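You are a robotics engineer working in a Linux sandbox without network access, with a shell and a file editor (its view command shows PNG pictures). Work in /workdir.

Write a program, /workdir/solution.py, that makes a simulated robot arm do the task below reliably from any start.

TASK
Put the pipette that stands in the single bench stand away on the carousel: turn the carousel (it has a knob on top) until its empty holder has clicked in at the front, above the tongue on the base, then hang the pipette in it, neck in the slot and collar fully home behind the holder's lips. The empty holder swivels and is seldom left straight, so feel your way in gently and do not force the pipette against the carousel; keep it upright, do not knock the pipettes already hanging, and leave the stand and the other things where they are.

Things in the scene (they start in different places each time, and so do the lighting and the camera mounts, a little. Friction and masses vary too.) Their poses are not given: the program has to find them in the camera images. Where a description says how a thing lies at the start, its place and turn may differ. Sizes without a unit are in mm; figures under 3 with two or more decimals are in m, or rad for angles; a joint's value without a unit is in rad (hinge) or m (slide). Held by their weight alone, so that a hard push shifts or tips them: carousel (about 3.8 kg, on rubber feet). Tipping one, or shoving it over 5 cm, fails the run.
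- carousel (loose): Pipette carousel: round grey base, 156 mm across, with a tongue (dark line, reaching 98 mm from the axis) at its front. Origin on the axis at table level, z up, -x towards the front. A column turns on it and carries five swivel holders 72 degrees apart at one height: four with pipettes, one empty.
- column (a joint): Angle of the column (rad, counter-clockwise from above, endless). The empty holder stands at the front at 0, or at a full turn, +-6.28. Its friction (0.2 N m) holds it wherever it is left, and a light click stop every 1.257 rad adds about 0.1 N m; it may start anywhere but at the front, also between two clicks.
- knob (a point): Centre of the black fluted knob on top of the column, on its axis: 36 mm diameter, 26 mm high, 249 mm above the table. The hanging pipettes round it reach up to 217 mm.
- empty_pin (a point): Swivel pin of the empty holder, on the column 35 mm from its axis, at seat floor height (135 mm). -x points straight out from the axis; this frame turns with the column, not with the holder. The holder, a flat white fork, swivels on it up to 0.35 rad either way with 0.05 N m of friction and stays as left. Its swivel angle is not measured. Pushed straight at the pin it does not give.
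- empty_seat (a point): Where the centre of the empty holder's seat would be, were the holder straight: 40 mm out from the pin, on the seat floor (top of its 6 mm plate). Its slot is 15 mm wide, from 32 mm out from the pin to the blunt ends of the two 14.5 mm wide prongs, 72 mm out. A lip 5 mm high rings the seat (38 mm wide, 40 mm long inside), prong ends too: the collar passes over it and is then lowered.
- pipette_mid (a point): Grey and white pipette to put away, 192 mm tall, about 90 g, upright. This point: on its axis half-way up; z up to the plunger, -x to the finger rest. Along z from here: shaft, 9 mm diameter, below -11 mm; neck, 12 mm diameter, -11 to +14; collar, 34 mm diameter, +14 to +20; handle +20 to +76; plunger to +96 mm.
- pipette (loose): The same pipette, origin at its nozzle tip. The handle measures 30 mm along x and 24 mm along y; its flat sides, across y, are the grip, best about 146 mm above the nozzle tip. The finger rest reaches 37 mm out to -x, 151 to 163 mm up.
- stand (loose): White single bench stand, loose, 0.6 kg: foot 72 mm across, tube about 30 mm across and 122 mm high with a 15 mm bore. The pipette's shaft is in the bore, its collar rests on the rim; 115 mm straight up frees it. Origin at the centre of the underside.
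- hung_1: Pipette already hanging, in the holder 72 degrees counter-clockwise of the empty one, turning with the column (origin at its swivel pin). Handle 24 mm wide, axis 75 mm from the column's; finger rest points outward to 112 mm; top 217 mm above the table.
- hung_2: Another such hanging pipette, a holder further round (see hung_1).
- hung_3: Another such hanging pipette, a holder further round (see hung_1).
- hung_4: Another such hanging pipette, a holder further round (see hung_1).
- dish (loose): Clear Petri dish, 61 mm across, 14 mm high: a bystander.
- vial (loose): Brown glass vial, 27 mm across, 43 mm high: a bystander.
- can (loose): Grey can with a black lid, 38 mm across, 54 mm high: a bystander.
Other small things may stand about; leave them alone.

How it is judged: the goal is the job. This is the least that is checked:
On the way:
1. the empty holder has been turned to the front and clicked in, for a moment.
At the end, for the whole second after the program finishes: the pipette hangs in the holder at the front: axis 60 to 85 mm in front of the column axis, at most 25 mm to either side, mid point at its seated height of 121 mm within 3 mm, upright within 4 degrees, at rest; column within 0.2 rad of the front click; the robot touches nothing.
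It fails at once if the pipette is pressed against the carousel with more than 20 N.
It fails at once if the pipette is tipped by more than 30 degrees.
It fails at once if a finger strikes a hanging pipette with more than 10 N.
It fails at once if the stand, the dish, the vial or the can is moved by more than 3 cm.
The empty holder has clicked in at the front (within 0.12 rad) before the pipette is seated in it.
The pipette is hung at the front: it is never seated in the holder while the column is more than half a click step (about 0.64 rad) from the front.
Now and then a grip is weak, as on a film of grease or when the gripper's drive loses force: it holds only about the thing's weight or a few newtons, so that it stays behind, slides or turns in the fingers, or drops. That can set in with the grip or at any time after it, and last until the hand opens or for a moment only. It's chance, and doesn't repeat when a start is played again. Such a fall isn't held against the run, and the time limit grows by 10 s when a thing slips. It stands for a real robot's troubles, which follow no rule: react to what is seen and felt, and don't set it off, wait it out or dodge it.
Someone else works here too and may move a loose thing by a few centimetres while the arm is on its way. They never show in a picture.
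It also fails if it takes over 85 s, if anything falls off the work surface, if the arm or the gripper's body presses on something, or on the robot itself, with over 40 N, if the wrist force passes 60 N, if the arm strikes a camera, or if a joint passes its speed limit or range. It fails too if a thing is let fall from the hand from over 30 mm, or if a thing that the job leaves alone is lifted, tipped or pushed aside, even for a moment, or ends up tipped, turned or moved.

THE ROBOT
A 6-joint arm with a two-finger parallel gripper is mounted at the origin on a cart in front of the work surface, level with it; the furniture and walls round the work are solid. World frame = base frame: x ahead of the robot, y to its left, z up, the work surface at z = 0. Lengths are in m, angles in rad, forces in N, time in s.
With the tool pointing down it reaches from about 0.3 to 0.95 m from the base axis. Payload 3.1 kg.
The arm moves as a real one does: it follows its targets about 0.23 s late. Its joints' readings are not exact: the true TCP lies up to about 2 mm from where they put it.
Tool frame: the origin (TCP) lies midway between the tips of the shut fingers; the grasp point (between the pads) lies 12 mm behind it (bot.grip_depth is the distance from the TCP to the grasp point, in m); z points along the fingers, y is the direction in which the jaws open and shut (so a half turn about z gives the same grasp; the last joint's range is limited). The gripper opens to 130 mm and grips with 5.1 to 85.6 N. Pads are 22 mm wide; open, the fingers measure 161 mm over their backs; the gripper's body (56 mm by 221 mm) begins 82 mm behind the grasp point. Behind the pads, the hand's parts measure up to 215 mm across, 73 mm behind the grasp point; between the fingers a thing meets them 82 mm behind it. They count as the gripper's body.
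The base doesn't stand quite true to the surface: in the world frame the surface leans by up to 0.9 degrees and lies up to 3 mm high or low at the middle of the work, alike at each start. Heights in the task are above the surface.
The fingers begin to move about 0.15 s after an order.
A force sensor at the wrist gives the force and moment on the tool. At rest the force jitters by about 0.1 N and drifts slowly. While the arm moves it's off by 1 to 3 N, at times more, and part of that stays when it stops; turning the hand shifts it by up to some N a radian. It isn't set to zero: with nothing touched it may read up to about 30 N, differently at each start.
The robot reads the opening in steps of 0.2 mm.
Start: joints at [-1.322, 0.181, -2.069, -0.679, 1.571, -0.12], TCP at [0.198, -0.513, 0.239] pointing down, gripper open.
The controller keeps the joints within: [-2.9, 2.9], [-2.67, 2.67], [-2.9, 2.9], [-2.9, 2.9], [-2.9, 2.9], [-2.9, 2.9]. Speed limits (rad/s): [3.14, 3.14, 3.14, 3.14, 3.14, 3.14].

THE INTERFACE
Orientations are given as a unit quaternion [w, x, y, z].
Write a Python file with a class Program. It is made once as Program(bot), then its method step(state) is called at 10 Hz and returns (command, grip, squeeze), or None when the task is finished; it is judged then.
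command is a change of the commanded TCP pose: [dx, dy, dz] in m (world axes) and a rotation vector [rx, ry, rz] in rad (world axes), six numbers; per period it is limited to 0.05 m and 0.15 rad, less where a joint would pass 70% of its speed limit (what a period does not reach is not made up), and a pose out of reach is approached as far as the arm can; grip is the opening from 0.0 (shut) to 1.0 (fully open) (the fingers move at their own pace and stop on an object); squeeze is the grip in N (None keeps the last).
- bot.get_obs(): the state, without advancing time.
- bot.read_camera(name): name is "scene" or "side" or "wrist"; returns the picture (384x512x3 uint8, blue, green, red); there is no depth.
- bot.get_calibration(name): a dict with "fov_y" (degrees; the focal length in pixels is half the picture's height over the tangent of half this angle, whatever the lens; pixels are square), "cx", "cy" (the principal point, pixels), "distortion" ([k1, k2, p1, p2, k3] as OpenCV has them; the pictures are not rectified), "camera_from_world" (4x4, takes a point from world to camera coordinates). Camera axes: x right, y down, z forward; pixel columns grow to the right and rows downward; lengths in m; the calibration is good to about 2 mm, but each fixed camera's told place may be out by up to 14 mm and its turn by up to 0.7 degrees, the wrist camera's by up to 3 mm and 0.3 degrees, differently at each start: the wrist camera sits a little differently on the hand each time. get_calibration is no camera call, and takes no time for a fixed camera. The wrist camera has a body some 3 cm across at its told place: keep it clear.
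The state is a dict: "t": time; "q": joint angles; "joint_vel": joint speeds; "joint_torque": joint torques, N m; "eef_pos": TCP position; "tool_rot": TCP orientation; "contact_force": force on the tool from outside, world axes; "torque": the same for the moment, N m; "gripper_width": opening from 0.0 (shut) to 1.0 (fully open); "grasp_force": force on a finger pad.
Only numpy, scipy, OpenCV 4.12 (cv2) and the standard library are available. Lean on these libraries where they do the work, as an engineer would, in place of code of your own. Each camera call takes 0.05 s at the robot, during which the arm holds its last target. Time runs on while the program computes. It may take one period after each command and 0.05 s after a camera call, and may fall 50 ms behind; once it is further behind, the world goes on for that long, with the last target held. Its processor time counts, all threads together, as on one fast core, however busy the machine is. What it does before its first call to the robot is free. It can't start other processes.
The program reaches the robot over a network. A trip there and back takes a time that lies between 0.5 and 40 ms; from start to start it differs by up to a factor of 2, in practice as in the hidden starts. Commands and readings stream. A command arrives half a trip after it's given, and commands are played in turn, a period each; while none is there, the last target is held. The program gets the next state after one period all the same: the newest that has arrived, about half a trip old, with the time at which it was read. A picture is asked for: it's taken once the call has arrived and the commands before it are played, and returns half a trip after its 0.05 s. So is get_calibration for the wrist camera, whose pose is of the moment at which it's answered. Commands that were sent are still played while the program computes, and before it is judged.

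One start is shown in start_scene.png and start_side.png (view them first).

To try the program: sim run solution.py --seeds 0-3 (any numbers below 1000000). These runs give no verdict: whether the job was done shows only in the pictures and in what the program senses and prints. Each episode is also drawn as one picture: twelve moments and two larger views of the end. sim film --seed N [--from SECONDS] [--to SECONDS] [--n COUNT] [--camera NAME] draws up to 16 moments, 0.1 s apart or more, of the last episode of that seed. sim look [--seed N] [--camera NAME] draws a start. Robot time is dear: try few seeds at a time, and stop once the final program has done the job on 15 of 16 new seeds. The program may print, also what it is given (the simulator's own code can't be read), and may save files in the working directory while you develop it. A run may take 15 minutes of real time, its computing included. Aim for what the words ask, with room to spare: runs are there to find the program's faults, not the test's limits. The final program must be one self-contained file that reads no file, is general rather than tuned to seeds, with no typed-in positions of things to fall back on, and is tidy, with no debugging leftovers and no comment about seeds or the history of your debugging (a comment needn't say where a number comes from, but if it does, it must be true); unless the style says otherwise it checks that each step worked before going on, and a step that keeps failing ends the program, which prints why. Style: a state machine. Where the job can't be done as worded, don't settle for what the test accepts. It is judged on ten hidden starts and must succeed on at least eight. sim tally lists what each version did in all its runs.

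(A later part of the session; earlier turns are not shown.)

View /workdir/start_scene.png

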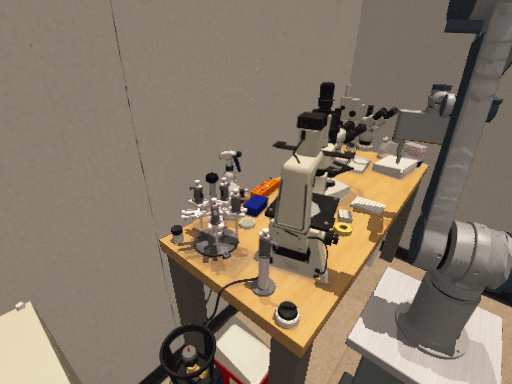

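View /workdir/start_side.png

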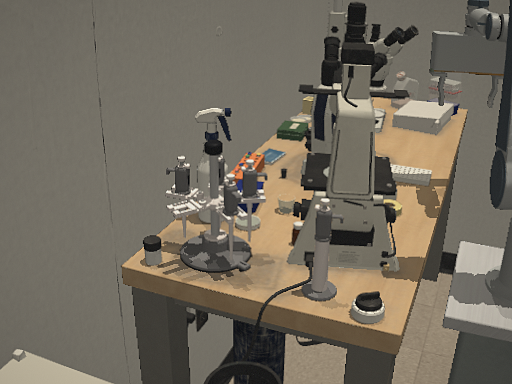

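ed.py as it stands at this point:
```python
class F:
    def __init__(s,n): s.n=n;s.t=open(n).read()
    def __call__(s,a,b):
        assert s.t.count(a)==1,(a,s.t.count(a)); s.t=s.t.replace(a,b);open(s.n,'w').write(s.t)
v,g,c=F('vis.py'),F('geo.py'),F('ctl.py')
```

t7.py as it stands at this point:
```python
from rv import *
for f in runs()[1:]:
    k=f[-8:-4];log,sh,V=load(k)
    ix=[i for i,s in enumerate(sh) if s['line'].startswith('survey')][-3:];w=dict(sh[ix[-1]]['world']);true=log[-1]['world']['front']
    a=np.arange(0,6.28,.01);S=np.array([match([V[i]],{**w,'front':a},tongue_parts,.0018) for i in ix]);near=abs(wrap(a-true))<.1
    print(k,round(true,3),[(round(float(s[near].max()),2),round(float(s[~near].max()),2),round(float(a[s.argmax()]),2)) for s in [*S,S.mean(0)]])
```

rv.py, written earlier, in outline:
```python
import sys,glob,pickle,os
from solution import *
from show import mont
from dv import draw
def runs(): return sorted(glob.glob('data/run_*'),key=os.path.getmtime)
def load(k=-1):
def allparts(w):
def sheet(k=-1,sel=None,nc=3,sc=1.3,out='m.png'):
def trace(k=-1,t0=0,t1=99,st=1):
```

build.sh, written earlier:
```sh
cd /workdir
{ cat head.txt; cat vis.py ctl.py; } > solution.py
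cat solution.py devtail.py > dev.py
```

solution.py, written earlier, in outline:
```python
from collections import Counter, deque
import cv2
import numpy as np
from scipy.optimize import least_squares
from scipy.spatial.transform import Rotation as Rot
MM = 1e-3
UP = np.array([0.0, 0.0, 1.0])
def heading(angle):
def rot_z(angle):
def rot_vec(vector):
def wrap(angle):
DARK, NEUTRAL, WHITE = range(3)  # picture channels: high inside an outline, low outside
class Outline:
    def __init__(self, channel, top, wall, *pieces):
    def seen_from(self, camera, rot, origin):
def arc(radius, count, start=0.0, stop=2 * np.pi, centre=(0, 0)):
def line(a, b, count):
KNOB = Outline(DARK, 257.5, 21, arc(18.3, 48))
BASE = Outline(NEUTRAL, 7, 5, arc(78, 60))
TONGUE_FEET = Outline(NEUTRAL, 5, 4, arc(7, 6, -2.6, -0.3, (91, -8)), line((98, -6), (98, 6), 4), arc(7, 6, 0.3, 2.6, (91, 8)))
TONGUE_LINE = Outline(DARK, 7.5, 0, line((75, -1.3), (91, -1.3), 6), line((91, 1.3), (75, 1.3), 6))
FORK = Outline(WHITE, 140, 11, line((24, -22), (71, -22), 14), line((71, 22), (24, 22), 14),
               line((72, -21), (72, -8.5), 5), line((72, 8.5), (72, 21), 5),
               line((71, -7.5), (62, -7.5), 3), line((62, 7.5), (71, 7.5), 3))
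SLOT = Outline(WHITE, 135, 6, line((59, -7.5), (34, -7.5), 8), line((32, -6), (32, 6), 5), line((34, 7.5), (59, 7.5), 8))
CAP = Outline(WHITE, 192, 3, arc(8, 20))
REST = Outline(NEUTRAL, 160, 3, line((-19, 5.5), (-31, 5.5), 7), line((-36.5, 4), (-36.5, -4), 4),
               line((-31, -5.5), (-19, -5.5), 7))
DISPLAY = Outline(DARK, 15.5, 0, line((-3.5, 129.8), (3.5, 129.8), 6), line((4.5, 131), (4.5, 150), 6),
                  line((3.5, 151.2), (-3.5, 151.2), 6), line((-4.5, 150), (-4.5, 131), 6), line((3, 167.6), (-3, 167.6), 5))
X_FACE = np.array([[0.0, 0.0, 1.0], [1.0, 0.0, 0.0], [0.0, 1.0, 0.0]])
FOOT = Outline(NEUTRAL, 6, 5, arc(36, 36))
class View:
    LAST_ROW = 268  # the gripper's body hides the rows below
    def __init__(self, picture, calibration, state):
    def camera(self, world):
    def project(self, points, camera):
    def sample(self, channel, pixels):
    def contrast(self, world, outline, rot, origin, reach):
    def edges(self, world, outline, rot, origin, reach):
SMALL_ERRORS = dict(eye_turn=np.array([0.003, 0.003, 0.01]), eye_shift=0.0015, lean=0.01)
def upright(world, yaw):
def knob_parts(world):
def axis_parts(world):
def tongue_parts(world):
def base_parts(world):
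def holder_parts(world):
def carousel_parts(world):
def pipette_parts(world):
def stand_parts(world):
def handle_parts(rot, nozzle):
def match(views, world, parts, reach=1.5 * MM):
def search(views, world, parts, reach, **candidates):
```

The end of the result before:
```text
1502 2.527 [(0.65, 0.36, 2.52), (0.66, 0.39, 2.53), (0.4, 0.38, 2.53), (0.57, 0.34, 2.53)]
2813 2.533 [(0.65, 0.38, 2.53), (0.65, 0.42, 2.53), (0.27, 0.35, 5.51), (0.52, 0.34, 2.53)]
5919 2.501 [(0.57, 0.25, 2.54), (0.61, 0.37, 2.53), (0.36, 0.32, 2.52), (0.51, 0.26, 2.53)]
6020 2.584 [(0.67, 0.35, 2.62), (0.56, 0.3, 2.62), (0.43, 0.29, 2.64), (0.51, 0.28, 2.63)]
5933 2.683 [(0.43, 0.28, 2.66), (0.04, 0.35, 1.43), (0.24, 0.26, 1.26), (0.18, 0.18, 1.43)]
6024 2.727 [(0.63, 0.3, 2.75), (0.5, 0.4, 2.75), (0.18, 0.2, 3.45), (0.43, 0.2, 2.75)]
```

```bash
cd /workdir; python3 - <<'E'
from ed import *
c('''        front_view = yield from self.look(OVERVIEW, ramp=4)
        self.take_up_position()
        self.find_carousel(front_view)
        self.find_stand(front_view)
        top_views = []
''','''        overview = yield from self.look(OVERVIEW, ramp=4)
        self.take_up_position()
        self.find_carousel(overview)
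        self.find_stand(overview)
        # From low on the open side of the bench the tongue shows under the holders.
        front_view = yield from self.look(aimed(self.above("carousel", 0.09) + 0.06 * heading(2.6), 0.4, 2.15, 0.36))
        top_views = []
''')
c("self.survey_views = [front_view, *top_views]","self.survey_views = [overview, front_view, *top_views]")
c("search(self.survey_views, world, tongue_parts, 1.8 * MM, front=np.arange(0, 2 * np.pi, 0.01))","search([front_view, front_view, *self.survey_views], world, tongue_parts, 1.8 * MM, front=np.arange(0, 2 * np.pi, 0.01))")
c('''match([front_view], world, base_parts) > 0.3)''','''match([front_view], world, tongue_parts) > 0.25)''')
c('''            change[:3] = np.clip(0.06 * MM * (extra - np.clip(extra, -3.0, 3.0)), -0.6 * MM, 0.6 * MM)''','''            change[:2] = np.clip(0.06 * MM * (extra - np.clip(extra, -4.0, 4.0))[:2], -0.6 * MM, 0.6 * MM)''')
c("yielding to force so","yielding to sideways force so")
a=c.t.index("    def measure_slip");b=c.t.index("    # ------------------------------------------------------------ the slot")
c(c.t[a:b],'''    def measure_slip(self, view):
        """Take up any clear change of slide or pitch; true if the handle is still between the pads."""
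        world, trial, parts = self.world, dict(self.world), self.held_parts(view)
        search([view], trial, parts, 1.5 * MM, slide=np.arange(-0.015, 0.035, MM), pitch=np.arange(-0.3, 0.31, 0.03))
        refine([view], trial, parts, (2 * MM, MM), slide=0.005, pitch=0.03)
        if self.width() < 0.020 or match([view], trial, parts) < 0.4:
            return False
        if abs(trial["slide"] - world["slide"]) > 1.2 * MM or abs(trial["pitch"] - world["pitch"]) > 0.03:
            self.say(f"  the pipette has slid {trial['slide'] / MM:.1f} mm and turned {trial['pitch']:.2f} rad in the fingers")
            world.update(slide=trial["slide"], pitch=trial["pitch"])
        return True

    def check_hold(self, view):
        """True if the pipette has not slipped. Away from the stand a slip is allowed for, and the grip tightened."""
        before = self.world["slide"], self.world["pitch"]
        if not self.measure_slip(view):
            raise Failure("the pipette has slipped out of the fingers")
        if before == (self.world["slide"], self.world["pitch"]):
            return True
        self.squeeze = 60.0
        return False

''')
c('''            if not held or abs(world["slide"]) > 2 * MM or''','''            if not held or world["slide"] or world["pitch"] or''')
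E
sh build.sh; sim run dev.py --seeds 6-9 | grep -v -e eye_turn -e drawn; python3 t7.py | tail -4; python3 -c "
from rv import *
for k in range(-4,0): print(gaps(k))"
```

```text
seed 6: ran (76.68 s, 1.67 s of it while the program computed)
  peaks (forces smoothed over 0.04 s; joint_speed as a share of its limit): {'wrist_N': 11.91, 'joint_speed': 0.48}
  printed:
      0.0 s  cross_bench
    /workdir/data/run_225659624.pkl
      2.6 s  survey
     10.3 s  turn_column
     16.5 s  check_column
     20.0 s    the empty holder is +0.059 rad from the front
     20.0 s  turn_column
     25.3 s  check_column
     28.4 s    the empty holder is +0.016 rad from the front
     28.4 s  inspect_pipette
     30.3 s  grasp_pipette
     33.5 s  lift_pipette
     34.5 s    the pipette has slid -0.1 mm and turned -0.05 rad in the fingers
     34.5 s    the grip is weak: setting the pipette down
     36.5 s  inspect_pipette
     40.1 s  grasp_pipette
     43.2 s  lift_pipette
     44.2 s    the pipette has slid -0.1 mm and turned -0.08 rad in the fingers
     44.2 s    the grip is weak: setting the pipette down
     46.3 s  inspect_pipette
     49.9 s  grasp_pipette
     53.0 s  lift_pipette
     54.0 s    the pipette has slid 13.9 mm and turned -0.04 rad in the fingers
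     54.0 s    the grip is weak: setting the pipette down
     55.8 s  inspect_pipette
     59.5 s  grasp_pipette
     62.5 s  lift_pipette
     63.5 s    the pipette has slid -0.1 mm and turned -0.06 rad in the fingers
     63.5 s    the grip is weak: setting the pipette down
     65.6 s  inspect_pipette
     69.2 s  grasp_pipette
     72.3 s  lift_pipette
     73.3 s    the pipette has slid 0.0 mm and turned -0.05 rad in the fingers
     73.3 s    the grip is weak: setting the pipette down
     75.3 s  Stopped: inspect_pipette has been tried 5 times without getting further.
seed 7: ran (47.9 s, 1.36 s of it while the program computed)
  peaks (forces smoothed over 0.04 s; joint_speed as a share of its limit): {'wrist_N': 10.55, 'joint_speed': 0.41}
  printed:
      0.0 s  cross_bench
    /workdir/data/run_225659584.pkl
      2.6 s  survey
     10.2 s  turn_column
     17.9 s  check_column
     21.7 s    the empty holder is +0.005 rad from the front
     21.7 s  inspect_pipette
     23.7 s  grasp_pipette
     26.8 s  lift_pipette
     30.1 s  carry
     32.0 s  line_up
     34.2 s  enter_slot
     37.5 s    stopped 36.7 mm from the pin
     37.6 s  lower_pipette
     42.8 s    stopped +0.1 mm above the seat
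     42.8 s  release
     46.5 s    the plunger is 0.9 mm beside and +0.8 mm above its place
     46.5 s  Done: the pipette hangs in the holder at the front.
seed 8: ran (67.33 s, 1.62 s of it while the program computed)
  peaks (forces smoothed over 0.04 s; joint_speed as a share of its limit): {'wrist_N': 11.49, 'joint_speed': 0.45}
  printed:
      0.0 s  cross_bench
    /workdir/data/run_225659630.pkl
      2.6 s  survey
     10.2 s  turn_column
     17.4 s  check_column
     21.2 s    the empty holder is +0.040 rad from the front
     21.2 s  inspect_pipette
     23.1 s  swing_pipette
     27.9 s  grasp_pipette
     31.2 s  lift_pipette
     32.3 s    the pipette has slid 0.8 mm and turned -0.05 rad in the fingers
     32.3 s    the grip is weak: setting the pipette down
     34.2 s  inspect_pipette
     37.9 s  grasp_pipette
     40.9 s  lift_pipette
     44.1 s  carry
     45.9 s    the pipette has slid 0.0 mm and turned -0.05 rad in the fingers
     45.9 s  line_up
     48.0 s  enter_slot
     51.2 s    stopped 38.7 mm from the pin
     51.4 s  lower_pipette
     54.1 s    stopped +23.8 mm above the seat
     54.1 s  centre_in_slot
     56.9 s  lower_pipette
     62.2 s    stopped -0.0 mm above the seat
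     62.2 s  release
     65.9 s    the plunger is 2.0 mm beside and +0.8 mm above its place
     65.9 s  Done: the pipette hangs in the holder at the front.
seed 9: ran (58.59 s, 1.82 s of it while the program computed)
  peaks (forces smoothed over 0.04 s; joint_speed as a share of its limit): {'wrist_N': 8.89, 'joint_speed': 0.41}
  printed:
      0.0 s  cross_bench
    /workdir/data/run_225659681.pkl
      2.6 s  survey
     10.2 s  turn_column
     16.4 s  check_column
     20.0 s    the empty holder is +0.031 rad from the front
     20.0 s  inspect_pipette
     21.9 s  grasp_pipette
     25.0 s  lift_pipette
     28.3 s  carry
     30.3 s    the pipette has slid -0.2 mm and turned -0.07 rad in the fingers
     30.3 s  line_up
     32.5 s  enter_slot
     33.6 s    stopped 76.0 mm from the pin
     34.2 s  withdraw
     34.8 s  line_up
     35.8 s  enter_slot
     36.8 s    stopped 77.4 mm from the pin
     37.5 s  withdraw
     38.1 s  line_up
     39.3 s  enter_slot
     42.6 s    stopped 36.9 mm from the pin
     42.7 s  lower_pipette
     45.5 s    stopped +23.9 mm above the seat
     45.5 s  centre_in_slot
     48.2 s  lower_pipette
     53.5 s    stopped +0.8 mm above the seat
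     53.5 s  release
     57.2 s    the plunger is 4.1 mm beside and +0.5 mm above its place
     57.2 s  Done: the pipette hangs in the holder at the front.
4 run
9584 2.602 [(0.74, 0.31, 2.6), (0.24, 0.4, 0.75), (0.21, 0.23, 6.13), (0.39, 0.14, 2.6)]
9681 2.853 [(0.47, 0.2, 2.85), (0.15, 0.28, 1.4), (0.06, 0.26, 0.36), (0.16, 0.11, 2.85)]
9630 2.844 [(0.71, 0.24, 2.85), (0.68, 0.34, 2.85), (0.02, 0.3, 2.29), (0.47, 0.2, 2.85)]
9624 2.637 [(0.75, 0.26, 2.66), (0.04, 0.36, 1.43), (0.23, 0.26, 0.0), (0.27, 0.17, 2.66)]
{'cross_bench': 122, 'survey': 71, 'turn_column': 42, 'check_column': 58, 'inspect_pipette': 58, 'grasp_pipette': 30, 'lift_pipette': 29, 'carry': 38, 'line_up': 79, 'enter_slot': 71, 'lower_pipette': 46, 'release': 45, '': 64}
{'cross_bench': 122, 'survey': 63, 'turn_column': 71, 'check_column': 59, 'inspect_pipette': 67, 'grasp_pipette': 27, 'lift_pipette': 26, 'carry': 27, 'line_up': 26, 'enter_slot': 28, 'withdraw': 29, 'lower_pipette': 25, 'centre_in_slot': 45, 'release': 25, '': 64}
{'cross_bench': 122, 'survey': 65, 'turn_column': 58, 'check_column': 58, 'inspect_pipette': 61, 'swing_pipette': 50, 'grasp_pipette': 31, 'lift_pipette': 30, 'carry': 40, 'line_up': 59, 'enter_slot': 53, 'lower_pipette': 23, 'centre_in_slot': 46, 'release': 23, '': 64}
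{'cross_bench': 122, 'survey': 67, 'turn_column': 69, 'check_column': 59, 'inspect_pipette': 68, 'grasp_pipette': 44, 'lift_pipette': 43, '': 74}
```

```bash
cd /workdir; cat > t8.py <<'E'
from rv import *
import solution as S
D=[line((-3.5, 129.8), (3.5, 129.8), 12), line((4.5, 131), (4.5, 150), 6),line((3.5, 151.2), (-3.5, 151.2), 12), line((-4.5, 150), (-4.5, 131), 6)]
p=Program(type('B',(),dict(grip_depth=.0115)))
for nm,O in (('disp',Outline(DARK,15.5,0,*D)),('disp+button',Outline(DARK,15.5,0,*D,line((3,167.6),(-3,167.6),8)))):
  S.DISPLAY=O;print(nm)
  for f in runs()[2:]:
    k=f[-8:-4];log,sh,V=load(k);out=[]
    for i,s in enumerate(sh):
        if 'held' in s['world'] and s['line'].split('/')[0] in('grasp_pipette','lift_pipette','carry','line_up','lower_pipette','enter_slot') and s['line']!='grasp_pipette/look':
            f=p.held_parts(V[i])
            if s['line']=='grasp_pipette':
                w0=dict(s['world'],slide=0.,pitch=0.);refine([V[i]],w0,f,held=[.003,.002,.003])
            w=dict(w0);refine([V[i]],w,f,(.002,.001,.001),slide=.02,pitch=.5)
            if s['line']=='grasp_pipette': r=w;out.append('[%.3f]'%w['pitch']);continue
            out.append('%.1f/%d'%((w['slide']-r['slide'])*1000,(w['pitch']-r['pitch'])*1000))
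    print(k,*out)
E
python3 t8.py
```

```text
disp
2813 [-0.006] -0.2/-4 -0.1/5 0.2/-1 0.1/0 0.2/2 -0.1/2 0.0/-2 0.2/13 0.0/-3
5919 [-0.002] -0.1/-1 -0.2/-2 0.1/-5 0.1/-5 0.2/-6 0.1/-12
6020 [-0.004] -0.2/0 -0.1/-2 0.3/7 0.2/2 0.3/-3 0.2/-3
5933 [-0.003] -0.1/0 -0.2/0 0.1/0 0.3/0 0.0/1 0.1/2 0.0/2
6024 [-0.001] -0.2/-4 -0.1/-1 0.1/3 0.1/-1 0.3/-20 0.0/-21
9584 [-0.010] -0.1/-3 -0.0/-3 0.1/0 0.2/-2 0.3/0 0.0/0
9681 [-0.010] -0.1/-1 -0.1/-6 -0.1/3 0.2/-3 0.1/-3 -0.3/-3 0.2/-2 0.3/-9 0.1/-4 -0.5/-12 -0.2/-8 0.0/-2
9630 [-0.002] 0.6/-12 [-0.003] -0.1/-1 -0.2/-1 0.1/9 0.1/0 0.3/0 -0.7/-2 0.1/-1 -0.0/0
9624 [-0.010] -0.2/-1 [-0.006] -0.1/-6 [-0.009] -1.6/25 [-0.008] -0.1/3 [-0.007] -0.2/-3
disp+button
2813 [-0.004] -0.2/-1 -0.1/0 0.2/1 0.1/3 0.2/0 -0.1/0 0.0/0 0.2/1 0.0/-1
5919 [-0.004] -0.1/-2 -0.2/-2 0.1/-2 0.1/-3 0.2/-4 0.1/-10
6020 [-0.002] -0.2/0 -0.1/-1 0.3/0 0.2/-1 0.3/-7 0.2/-7
5933 [-0.024] -0.1/-9 -0.2/4 0.0/4 0.3/1 0.0/0 0.1/1 0.0/0
6024 [-0.000] -0.1/0 -0.1/0 0.1/0 0.1/5 0.4/-14 0.1/-16
9584 [-0.002] -0.1/-2 -0.0/-3 0.1/0 0.2/-1 0.3/-3 0.0/-1
9681 [-0.010] -0.1/-1 -0.1/-6 -0.1/-14 0.2/-3 0.1/-3 -0.3/-3 0.2/-2 0.3/-10 0.1/-4 -0.5/-12 -0.2/-8 0.0/-2
9630 [-0.014] 0.6/-16 [-0.016] -0.1/0 -0.3/0 0.1/-2 0.1/-1 0.3/-6 -0.7/-7 0.1/-7 -0.0/1
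9624 [-0.018] -0.2/-16 [-0.007] -0.1/-10 [-0.015] -4.8/107 [-0.012] -0.1/0 [-0.029] -0.2/-1
```

```bash
cd /workdir; python3 - <<'E'
from ed import *
a=v.t.index("# The black display");b=v.t.index("X_FACE =")
v(v.t[a:b],'''# The black display, drawn on the handle's +x face.
DISPLAY = Outline(DARK, 15.5, 0, line((-3.5, 129.8), (3.5, 129.8), 12), line((4.5, 131), (4.5, 150), 6),
                  line((3.5, 151.1), (-3.5, 151.1), 12), line((-4.5, 150), (-4.5, 131), 6))
''')
c('''        search([view], trial, parts, 1.5 * MM, slide=np.arange(-0.015, 0.035, MM), pitch=np.arange(-0.3, 0.31, 0.03))
        refine([view], trial, parts, (2 * MM, MM), slide=0.005, pitch=0.03)
        if self.width() < 0.020 or match([view], trial, parts) < 0.4:''','''        search([view], trial, parts, 1.5 * MM, slide=np.arange(-0.015, 0.035, MM / 2))
        refine([view], trial, parts, (5 * MM, 2 * MM, MM, MM), slide=0.02, pitch=0.5)
        if self.width() < 0.020 or match([view], trial, parts) < 0.45:''')
c('''world["pitch"]) > 0.03:''','''world["pitch"]) > 0.04:''')
c("yield from self.twist(angle / bites, free)","yield from self.twist(angle / bites + np.copysign(TWIST_LOSS, angle), free)")
c("FRONT_TOLERANCE = 0.05\n","FRONT_TOLERANCE = 0.05\nTWIST_LOSS = 0.015                       # of each bite, in the give of the wrist and the pads\n")
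E
sh build.sh; cat > t9.py <<'E'
from rv import *
p=Program(type('B',(),dict(grip_depth=.0115)));p.say=lambda t:None
for f in runs()[2:]:
    k=f[-8:-4];log,sh,V=load(k);out=[]
    for i,s in enumerate(sh):
        if 'held' in s['world'] and s['line'].split('/')[0] in('grasp_pipette','lift_pipette','carry','line_up','lower_pipette','enter_slot') and s['line']!='grasp_pipette/look':
            p.state=s['st']
            if s['line']=='grasp_pipette':
                p.world=dict(s['world'],slide=0.,pitch=0.,held=np.zeros(3));refine([V[i]],p.world,p.held_parts(V[i]),held=[.003,.002,.003]);out.append(str((p.world['held']*1000).round(1))+'%.2f'%match([V[i]],p.world,p.held_parts(V[i])));continue
            ok=p.measure_slip(V[i]);out.append('%d:%.1f/%d'%(ok,p.world['slide']*1000,p.world['pitch']*1000))
    print(k,*out)
E
python3 t9.py; sim run dev.py --seeds 10-15 | grep -v -e eye_turn -e drawn -e 's  [a-z_]*$'; python3 -c "
from rv import *
for k in range(-6,0): print(gaps(k))"
```

```text
2813 [-1.4 -0.2  2.7]0.92 1:0.0/0 1:0.0/0 1:0.0/0 1:0.0/0 1:0.0/0 1:0.0/0 1:0.0/0 1:0.0/0 1:0.0/0
5919 [-1.5 -0.2  2.8]0.74 1:0.0/0 1:0.0/0 1:0.0/0 1:0.0/0 1:0.0/0 1:0.0/0
6020 [-1.2 -0.2  2.7]0.91 1:0.0/0 1:0.0/0 1:0.0/0 1:0.0/0 1:0.0/0 1:0.0/0
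5933 [-0.5 -0.8  2.2]0.94 1:0.0/0 1:0.0/0 1:0.0/0 1:0.0/0 1:0.0/0 1:0.0/0 1:0.0/0
6024 [-1.  -0.8  1.9]0.91 1:0.0/0 1:0.0/0 1:0.0/0 1:0.0/0 1:0.0/0 1:0.0/0
9584 [-0.8 -0.1  2.2]0.89 1:0.0/0 1:0.0/0 1:0.0/0 1:0.0/0 1:0.0/0 1:0.0/0
9681 [-0.5 -0.4  3.4]0.67 1:0.0/0 1:0.0/0 1:0.0/0 1:0.0/0 1:0.0/0 1:0.0/0 1:0.0/0 1:0.0/0 1:0.0/0 1:0.0/0 1:0.0/0 1:0.0/0
9630 [-1.5 -0.4  2.5]0.95 1:0.0/0 [-1.5 -0.3  2.5]0.95 1:0.0/0 1:0.0/0 1:0.0/0 1:0.0/0 1:0.0/0 1:0.0/0 1:0.0/0 1:0.0/0
9624 [-0.6 -1.   2.2]0.94 1:0.0/0 [-0.9 -1.   2.1]0.94 1:0.0/0 [-0.7 -1.   2.3]0.94 1:14.1/-3 [-0.8 -1.   2.2]0.94 1:0.0/0 [-0.7 -1.   2.2]0.95 1:0.0/0
seed 10: ran (78.29 s, 2.41 s of it while the program computed)
  peaks (forces smoothed over 0.04 s; joint_speed as a share of its limit): {'wrist_N': 11.89, 'joint_speed': 0.41}
  printed:
    /workdir/data/run_225934295.pkl
     18.1 s    the carousel has moved
     29.3 s    the carousel has moved
     47.3 s    the empty holder is -0.018 rad from the front
     67.5 s    stopped 35.5 mm from the pin
     73.3 s    stopped -0.2 mm above the seat
     76.9 s    the plunger is 0.6 mm beside and +1.0 mm above its place
     76.9 s  Done: the pipette hangs in the holder at the front.
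seed 11: ran (66.92 s, 1.92 s of it while the program computed)
  peaks (forces smoothed over 0.04 s; joint_speed as a share of its limit): {'wrist_N': 11.97, 'joint_speed': 0.41}
  printed:
    /workdir/data/run_225934408.pkl
     17.6 s    the carousel has moved
     36.1 s    the empty holder is -0.006 rad from the front
     56.1 s    stopped 36.3 mm from the pin
     61.9 s    stopped -0.3 mm above the seat
     65.5 s    the plunger is 1.5 mm beside and -0.2 mm above its place
     65.5 s  Done: the pipette hangs in the holder at the front.
seed 12: ran (51.63 s, 1.37 s of it while the program computed)
  peaks (forces smoothed over 0.04 s; joint_speed as a share of its limit): {'wrist_N': 12.54, 'joint_speed': 0.42}
  printed:
    /workdir/data/run_225934571.pkl
     20.6 s    the empty holder is +0.028 rad from the front
     41.2 s    stopped 36.7 mm from the pin
     46.5 s    stopped -0.0 mm above the seat
     50.2 s    the plunger is 1.5 mm beside and +0.3 mm above its place
     50.2 s  Done: the pipette hangs in the holder at the front.
seed 13: ran (61.79 s, 1.96 s of it while the program computed)
  peaks (forces smoothed over 0.04 s; joint_speed as a share of its limit): {'wrist_N': 9.13, 'joint_speed': 0.41}; upsets: ['carousel was moved 32 mm at 12.4 s']
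  printed:
    /workdir/data/run_225934590.pkl
     13.1 s    the carousel has moved
     31.2 s    the empty holder is -0.013 rad from the front
     51.0 s    stopped 35.8 mm from the pin
     56.8 s    stopped +0.4 mm above the seat
     60.4 s    the plunger is 0.8 mm beside and +0.3 mm above its place
     60.4 s  Done: the pipette hangs in the holder at the front.
seed 14: ran (83.69 s, 2.14 s of it while the program computed)
  peaks (forces smoothed over 0.04 s; joint_speed as a share of its limit): {'wrist_N': 11.49, 'joint_speed': 0.47}
  printed:
    /workdir/data/run_225997190.pkl
     17.7 s    the carousel has moved
     36.0 s    the empty holder is -0.105 rad from the front
     44.8 s    the empty holder is +0.026 rad from the front
     82.3 s  Stopped: inspect_pipette has been tried 5 times without getting further.
seed 15: ran (58.58 s, 1.51 s of it while the program computed)
  peaks (forces smoothed over 0.04 s; joint_speed as a share of its limit): {'wrist_N': 14.74, 'joint_speed': 0.42}
  printed:
    /workdir/data/run_226009216.pkl
     24.4 s    the empty holder is +0.056 rad from the front
     32.5 s    the empty holder is -0.027 rad from the front
     48.1 s    stopped 36.7 mm from the pin
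     53.5 s    stopped +0.2 mm above the seat
     57.1 s    the plunger is 1.5 mm beside and -0.4 mm above its place
     57.1 s  Done: the pipette hangs in the holder at the front.
6 run
{'cross_bench': 122, 'survey': 71, 'turn_column': 56, 'check_column': 59, 'inspect_pipette': 48, 'swing_pipette': 43, 'grasp_pipette': 25, 'lift_pipette': 24, 'carry': 35, 'line_up': 84, 'enter_slot': 68, 'lower_pipette': 43, 'release': 43, '': 65}
{'cross_bench': 122, 'survey': 66, 'turn_column': 58, 'check_column': 60, 'inspect_pipette': 7, 'grasp_pipette': 33, 'lift_pipette': 33, 'carry': 41, 'line_up': 58, 'enter_slot': 57, 'lower_pipette': 40, 'release': 40, '': 60}
{'cross_bench': 122, 'survey': 51, 'turn_column': 22, 'check_column': 42, 'inspect_pipette': 56, 'swing_pipette': 55, 'grasp_pipette': 33, 'lift_pipette': 32, 'carry': -7, 'line_up': -13, 'enter_slot': 1, 'lower_pipette': 7, 'release': 7, '': 25}
{'cross_bench': 122, 'survey': 47, 'turn_column': 42, 'check_column': 58, 'inspect_pipette': 49, 'swing_pipette': 48, 'grasp_pipette': 32, 'lift_pipette': 31, 'carry': 29, 'line_up': 14, 'enter_slot': 24, 'lower_pipette': 30, 'release': 30, '': 48}
{'cross_bench': 122, 'survey': 70, 'turn_column': 69, 'check_column': 59, 'inspect_pipette': 51, 'grasp_pipette': 37, 'lift_pipette': 36, 'carry': 45, 'line_up': 57, 'enter_slot': 56, 'lower_pipette': 39, 'release': 39, '': 65}
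{'cross_bench': 122, 'survey': 61, 'turn_column': 56, 'check_column': 59, 'inspect_pipette': 52, 'swing_pipette': 52, 'grasp_pipette': 26, '': 52}
```

```bash
cd /workdir; cat > t10.py <<'E'
from rv import *
ims=[]
for k,ts in (('4295',(18,29.2)),('4408',(17.5,)),('7190',(17.6,))):
    log,sh,V=load(k)
    for t in ts:
        i=np.argmin([abs(s['st']['t']-t) for s in sh]);im=draw(V[i],sh[i]['world'],allparts,sh[i]['im'],2,(250,250),np.array([280,160]));ims.append(im)
log,sh,V=load('7190')
for i,s in enumerate(sh):
    if s['st']['t']>44: print(i,s['line'],round(s['st']['t'],1),s['world']['pipette'],s['world']['stand'],round(s['world']['pipette_yaw'],2))
ix=[i for i,s in enumerate(sh) if s['st']['t']>45][:4]
ims+=[draw(V[i],sh[i]['world'],lambda w:pipette_parts(w)+stand_parts(w)+handle_parts(upright(w,w['pipette_yaw']),w['pipette']),sh[i]['im'],2,(250,250),np.array([280,160])) for i in ix]
mont(ims,4)
for k in ('4590','4571'):
  log=load(k)[0]
  for l in log:
    g=microscope_gap(l['meas'])
    if g<.012: print(k,round(l['t'],1),l['where'],l['meas'],round(g*1000))
  print(log[-1]['world'])
E
python3 t10.py
```

View /workdir/m.png

```text
15 check_column/look 44.8 [0.3962 0.2154 0.0159] [0.3963 0.2155 0.0039] 0.0
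16 inspect_pipette/look 46.9 [0.3965 0.2145 0.0159] [0.396  0.2148 0.0037] 0.16
17 swing_pipette/look 48.4 [0.3965 0.2145 0.0159] [0.396  0.2148 0.0037] 0.16
18 swing_pipette/look 51.7 [0.397  0.2135 0.0159] [0.3964 0.2142 0.0037] 0.69
19 grasp_pipette/look 54.3 [0.397  0.2135 0.0159] [0.3964 0.2142 0.0037] 0.69
20 inspect_pipette/look 56.9 [0.397  0.2148 0.0159] [0.397  0.2149 0.0039] 0.69
21 inspect_pipette/look 58.8 [0.397  0.2138 0.0161] [0.3964 0.2146 0.0038] 0.68
22 grasp_pipette/look 61.1 [0.397  0.2138 0.0161] [0.3964 0.2146 0.0038] 0.68
23 inspect_pipette/look 63.8 [0.397  0.2149 0.0159] [0.3971 0.215  0.0039] 0.68
24 inspect_pipette/look 65.6 [0.397  0.2137 0.016 ] [0.3963 0.2148 0.0038] 0.68
25 grasp_pipette/look 67.9 [0.397  0.2137 0.016 ] [0.3963 0.2148 0.0038] 0.68
26 inspect_pipette/look 70.6 [0.397  0.2149 0.0159] [0.3971 0.215  0.0039] 0.68
27 inspect_pipette/look 72.4 [0.397  0.2137 0.016 ] [0.3964 0.2146 0.0038] 0.68
28 grasp_pipette/look 74.7 [0.397  0.2137 0.016 ] [0.3964 0.2146 0.0038] 0.68
29 inspect_pipette/look 77.3 [0.397  0.2148 0.0159] [0.397  0.215  0.0039] 0.68
30 inspect_pipette/look 79.2 [0.397  0.2137 0.016 ] [0.3963 0.2146 0.0038] 0.68
31 grasp_pipette/look 81.5 [0.397  0.2137 0.016 ] [0.3963 0.2146 0.0038] 0.68
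4590 32.7 inspect_pipette/look/settle/wait [0.6398 0.0386 0.267  1.113  0.013 ] 10
4590 32.8 inspect_pipette/look/settle [0.6393 0.0375 0.2661 1.105  0.0058] 9
4590 32.9 inspect_pipette/look/settle [0.639  0.0375 0.2657 1.1025 0.0026] 8
4590 33.0 inspect_pipette/look/settle [0.6387 0.0383 0.2656 1.1027 0.0011] 8
4590 33.1 inspect_pipette/look/settle [ 0.6386  0.0404  0.2655  1.1039 -0.0039] 7
4590 33.2 inspect_pipette/look/settle [ 0.6386  0.0393  0.2654  1.103  -0.0018] 7
4590 33.3 inspect_pipette/look/settle [0.6386 0.0381 0.2654 1.1021 0.0004] 7
4590 33.4 inspect_pipette/look/move [0.6386 0.0377 0.2654 1.1014 0.0003] 7
4590 33.6 inspect_pipette/look/move [0.6386 0.0372 0.2653 1.1007 0.0004] 7
4590 33.7 inspect_pipette/look/move [0.6382 0.0371 0.2667 1.1035 0.0018] 9
4590 33.8 inspect_pipette/look/move [0.6333 0.0407 0.2695 1.1214 0.0139] 12
{'eye_turn': array([-0.0007, -0.0017, -0.0121]), 'eye_shift': array([-0.0012, -0.001 , -0.0005]), 'lean': array([ 0.0094, -0.0035]), 'front': np.float64(2.612440980773333), 'column': np.float64(2.594788295563249), 'swivel': np.float64(-0.046872574865363004), 'pipette_yaw': np.float64(1.5178083193321643), 'carousel': array([0.6129, 0.1209, 0.0034]), 'stand': array([0.3697, 0.2224, 0.0029]), 'pipette': array([0.5491, 0.1606, 0.0288]), 'held': array([-0.0004, -0.0002,  0.0027]), 'slide': 0.0, 'pitch': 0.0}
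{'eye_turn': array([ 0.0009,  0.0017, -0.0096]), 'eye_shift': array([ 0.0002, -0.0009, -0.001 ]), 'lean': array([ 0.0095, -0.0028]), 'front': np.float64(2.5766409368963075), 'column': np.float64(2.599721897411739), 'swivel': np.float64(-0.21298942733987816), 'pipette_yaw': np.float64(1.6482328925759704), 'carousel': array([0.6001, 0.1518, 0.004 ]), 'stand': array([0.3824, 0.2077, 0.0037]), 'pipette': array([0.5415, 0.1971, 0.0295]), 'held': array([-0.0013, -0.0005,  0.0015]), 'slide': 0.0, 'pitch': 0.0}
```

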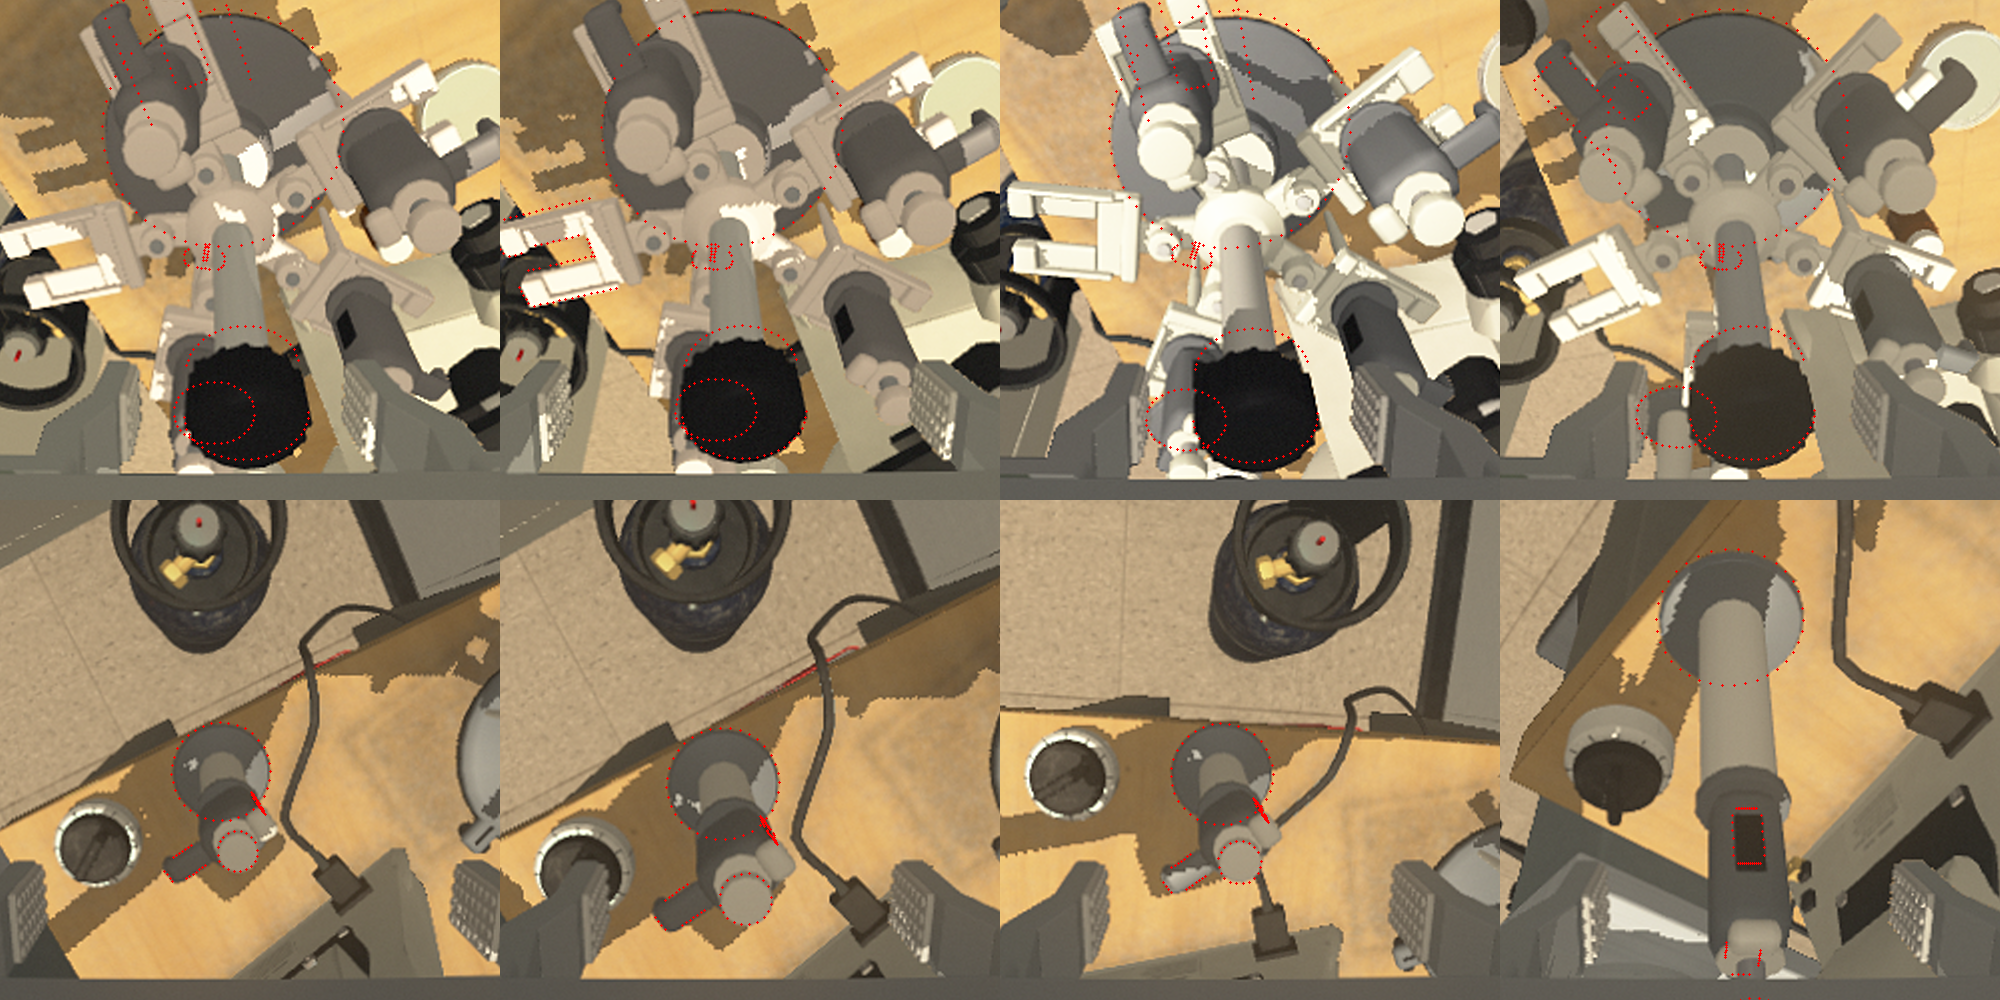

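```bash
cd /workdir; cat > t11.py <<'E'
from rv import *
p=Program(type('B',(),dict(grip_depth=.0115)));p.say=lambda t:None
for f in runs()[2:]:
    k=f[-8:-4];log,sh,V=load(k)
    j=[i for i,s in enumerate(sh) if s['line'].startswith('inspect')][0];w=dict(sh[j]['world'])
    s0=[i for i,s in enumerate(sh) if s['line'].startswith('survey')][-3]
    w['kn']=np.array([257.5,21,18.3])
    refine(V[s0:j],w,lambda w:[(Outline(DARK,w['kn'][0],w['kn'][1],arc(w['kn'][2],48)),upright(w,0.),w['carousel'])],(.006,.003,.002,.001),kn=10.)
    o=[k,w['kn'].round(1)]
    w=dict(sh[j]['world'])
    for i,s in enumerate(sh):
        if s['line'] in('carry/look','line_up/look'):
            w2=dict(w);refine([V[i]],w2,holder_parts,(.004,.002,.001),carousel=[.01,.01,1e-6]);y=log[np.argmin([abs(l['t']-s['st']['t']) for l in log])]['hand'][3]
            o.append('hold%s'%((w2['carousel']-w['carousel'])@rot_z(y)*1000)[:2].round(1))
        if s['line']=='grasp_pipette/look':
            w1=s['world'];w2=dict(w1);refine([V[i]],w2,lambda w:handle_parts(upright(w,w['pipette_yaw']),w['pipette']),(.005,.002,.001),pipette=[.01,.01,1e-6]);refine([V[i]],w2,stand_parts,stand=[.01,.01,1e-6])
            o.append('pip%s foot%s'%(((w2['pipette']-w1['pipette'])@rot_z(w1['pipette_yaw'])*1000)[:2].round(1),((w2['stand']-w1['stand'])@rot_z(w1['pipette_yaw'])*1000)[:2].round(1)))
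    print(*o[:6])
    m=min(log,key=lambda l:microscope_gap(l['meas']))
    if microscope_gap(m['meas'])<.016: print('     ',m['where'],m['meas'],microscope_gap(m['meas']),w['carousel'],w['front'],w['swivel'])
E
python3 t11.py; python3 -c "
from rv import *
log,sh,V=load('4590');i=[i for i,s in enumerate(sh) if s['line'].startswith('insp')][0];sheet('4590',range(i-2,i+2),2,1.6)"
```

View /workdir/m.png

```text
2813 [257.9  16.4  17.9] pip[-3.9  0. ] foot[-1.8  0.7] hold[-1.1 -2. ] hold[-2.  -1.1] hold[-2.5  0.5]
5919 [256.   15.2  18.5] pip[-3.9 -0.4] foot[-1.4  0.2] hold[-0.7 -2.1] hold[-0.5 -1.3]
6020 [257.8  16.   18. ] pip[-3.6 -0.2] foot[-1.2  0. ] hold[-0.8 -2.7] hold[-1.2 -1.7]
5933 [257.5  16.3  18. ] pip[-2.  -0.7] foot[ 0.4 -1. ] hold[ 1.1 -2.6] hold[ 1.  -1.2] hold[ 0.8 -1.2]
      line_up/look/move [0.4691 0.1578 0.2643 1.6153 0.6611] 0.01484923139795168 [0.6082 0.1313 0.0045] 2.6856217928467827 0.30409118673458235
6024 [256.8  17.3  18. ] pip[-3.2 -2.3] foot[-0.1  0. ] hold[ 0.2 -2.3] hold[ 0.1 -1.7]
9584 [258.2  16.7  17.8] pip[-2.7 -0.5] foot[-0.   0.4] hold[-0.3 -1.8] hold[-1.2 -1.8]
9681 [258.   16.9  18. ] pip[-3.5 -0.3] foot[-1.  -0.2] hold[ 0.2 -1.7] hold[-0.2 -1.7] hold[-2.  -0.2]
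9630 [257.7  16.6  17.8] pip[-3.8 -0.1] foot[-0.6  0.7] pip[-3.8  0.3] foot[-0.5  0.2] hold[ 0.  -2.4] hold[-0.6 -2.4]
9624 [256.8  15.3  18.3] pip[-2.5 -1. ] foot[ 0.5 -0.6] pip[-2.5 -0.8] foot[ 0.4 -0.2] pip[-2.5 -0.6] foot[ 0.5 -0.2] pip[-2.5 -0.8] foot[ 0.5 -0.3]
4571 [257.8  16.3  17.9] pip[-2.1 -0.2] foot[0.2 0.2] hold[-3. -4.] hold[-0.8 -2.6]
4590 [258.4  16.1  18. ] pip[-3.9  0.1] foot[-1.2 -0.3] hold[-0.4 -2.3] hold[-1.7 -1.9]
      inspect_pipette/look/settle [ 0.6386  0.0404  0.2655  1.1039 -0.0039] 0.006977283017725433 [0.6125 0.1207 0.0031] 2.608366281811341 -0.05395037700800674
4408 [256.4  15.   18.1] pip[-4.1  0.1] foot[-1.7  0.8] hold[-0.4 -1. ] hold[-1.2 -0.3]
      line_up/look/move [0.4623 0.1117 0.2512 1.5276 0.611 ] -0.012722115947569723 [0.6001 0.1025 0.0024] 3.2051555116663066 -0.18834145750338
4295 [257.3  17.   17.9] pip[-4.6  0.1] foot[-1.3  0.3] hold[-0.6 -2.1] hold[-1.1 -1.1]
      line_up/look/move [0.472  0.1483 0.2713 1.4842 0.6109] 0.01367956791460802 [0.6095 0.0966 0.0014] 2.6932192511339226 0.11665749028736674
9216 [256.5  16.6  18.3] pip[-0.7 -0.2] foot[1.4 0.3] hold[ 1.2 -2.1] hold[ 0.2 -0.8]
7190 [257.5  16.4  18.2] pip[-3.3 -0.7] foot[-1.1 -0.6] pip[-3.3 -0.7] foot[-1.3 -0.8] pip[-3.3 -0.6] foot[-1.4 -1. ] pip[-3.3 -0.6] foot[-1.3 -0.8]
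```

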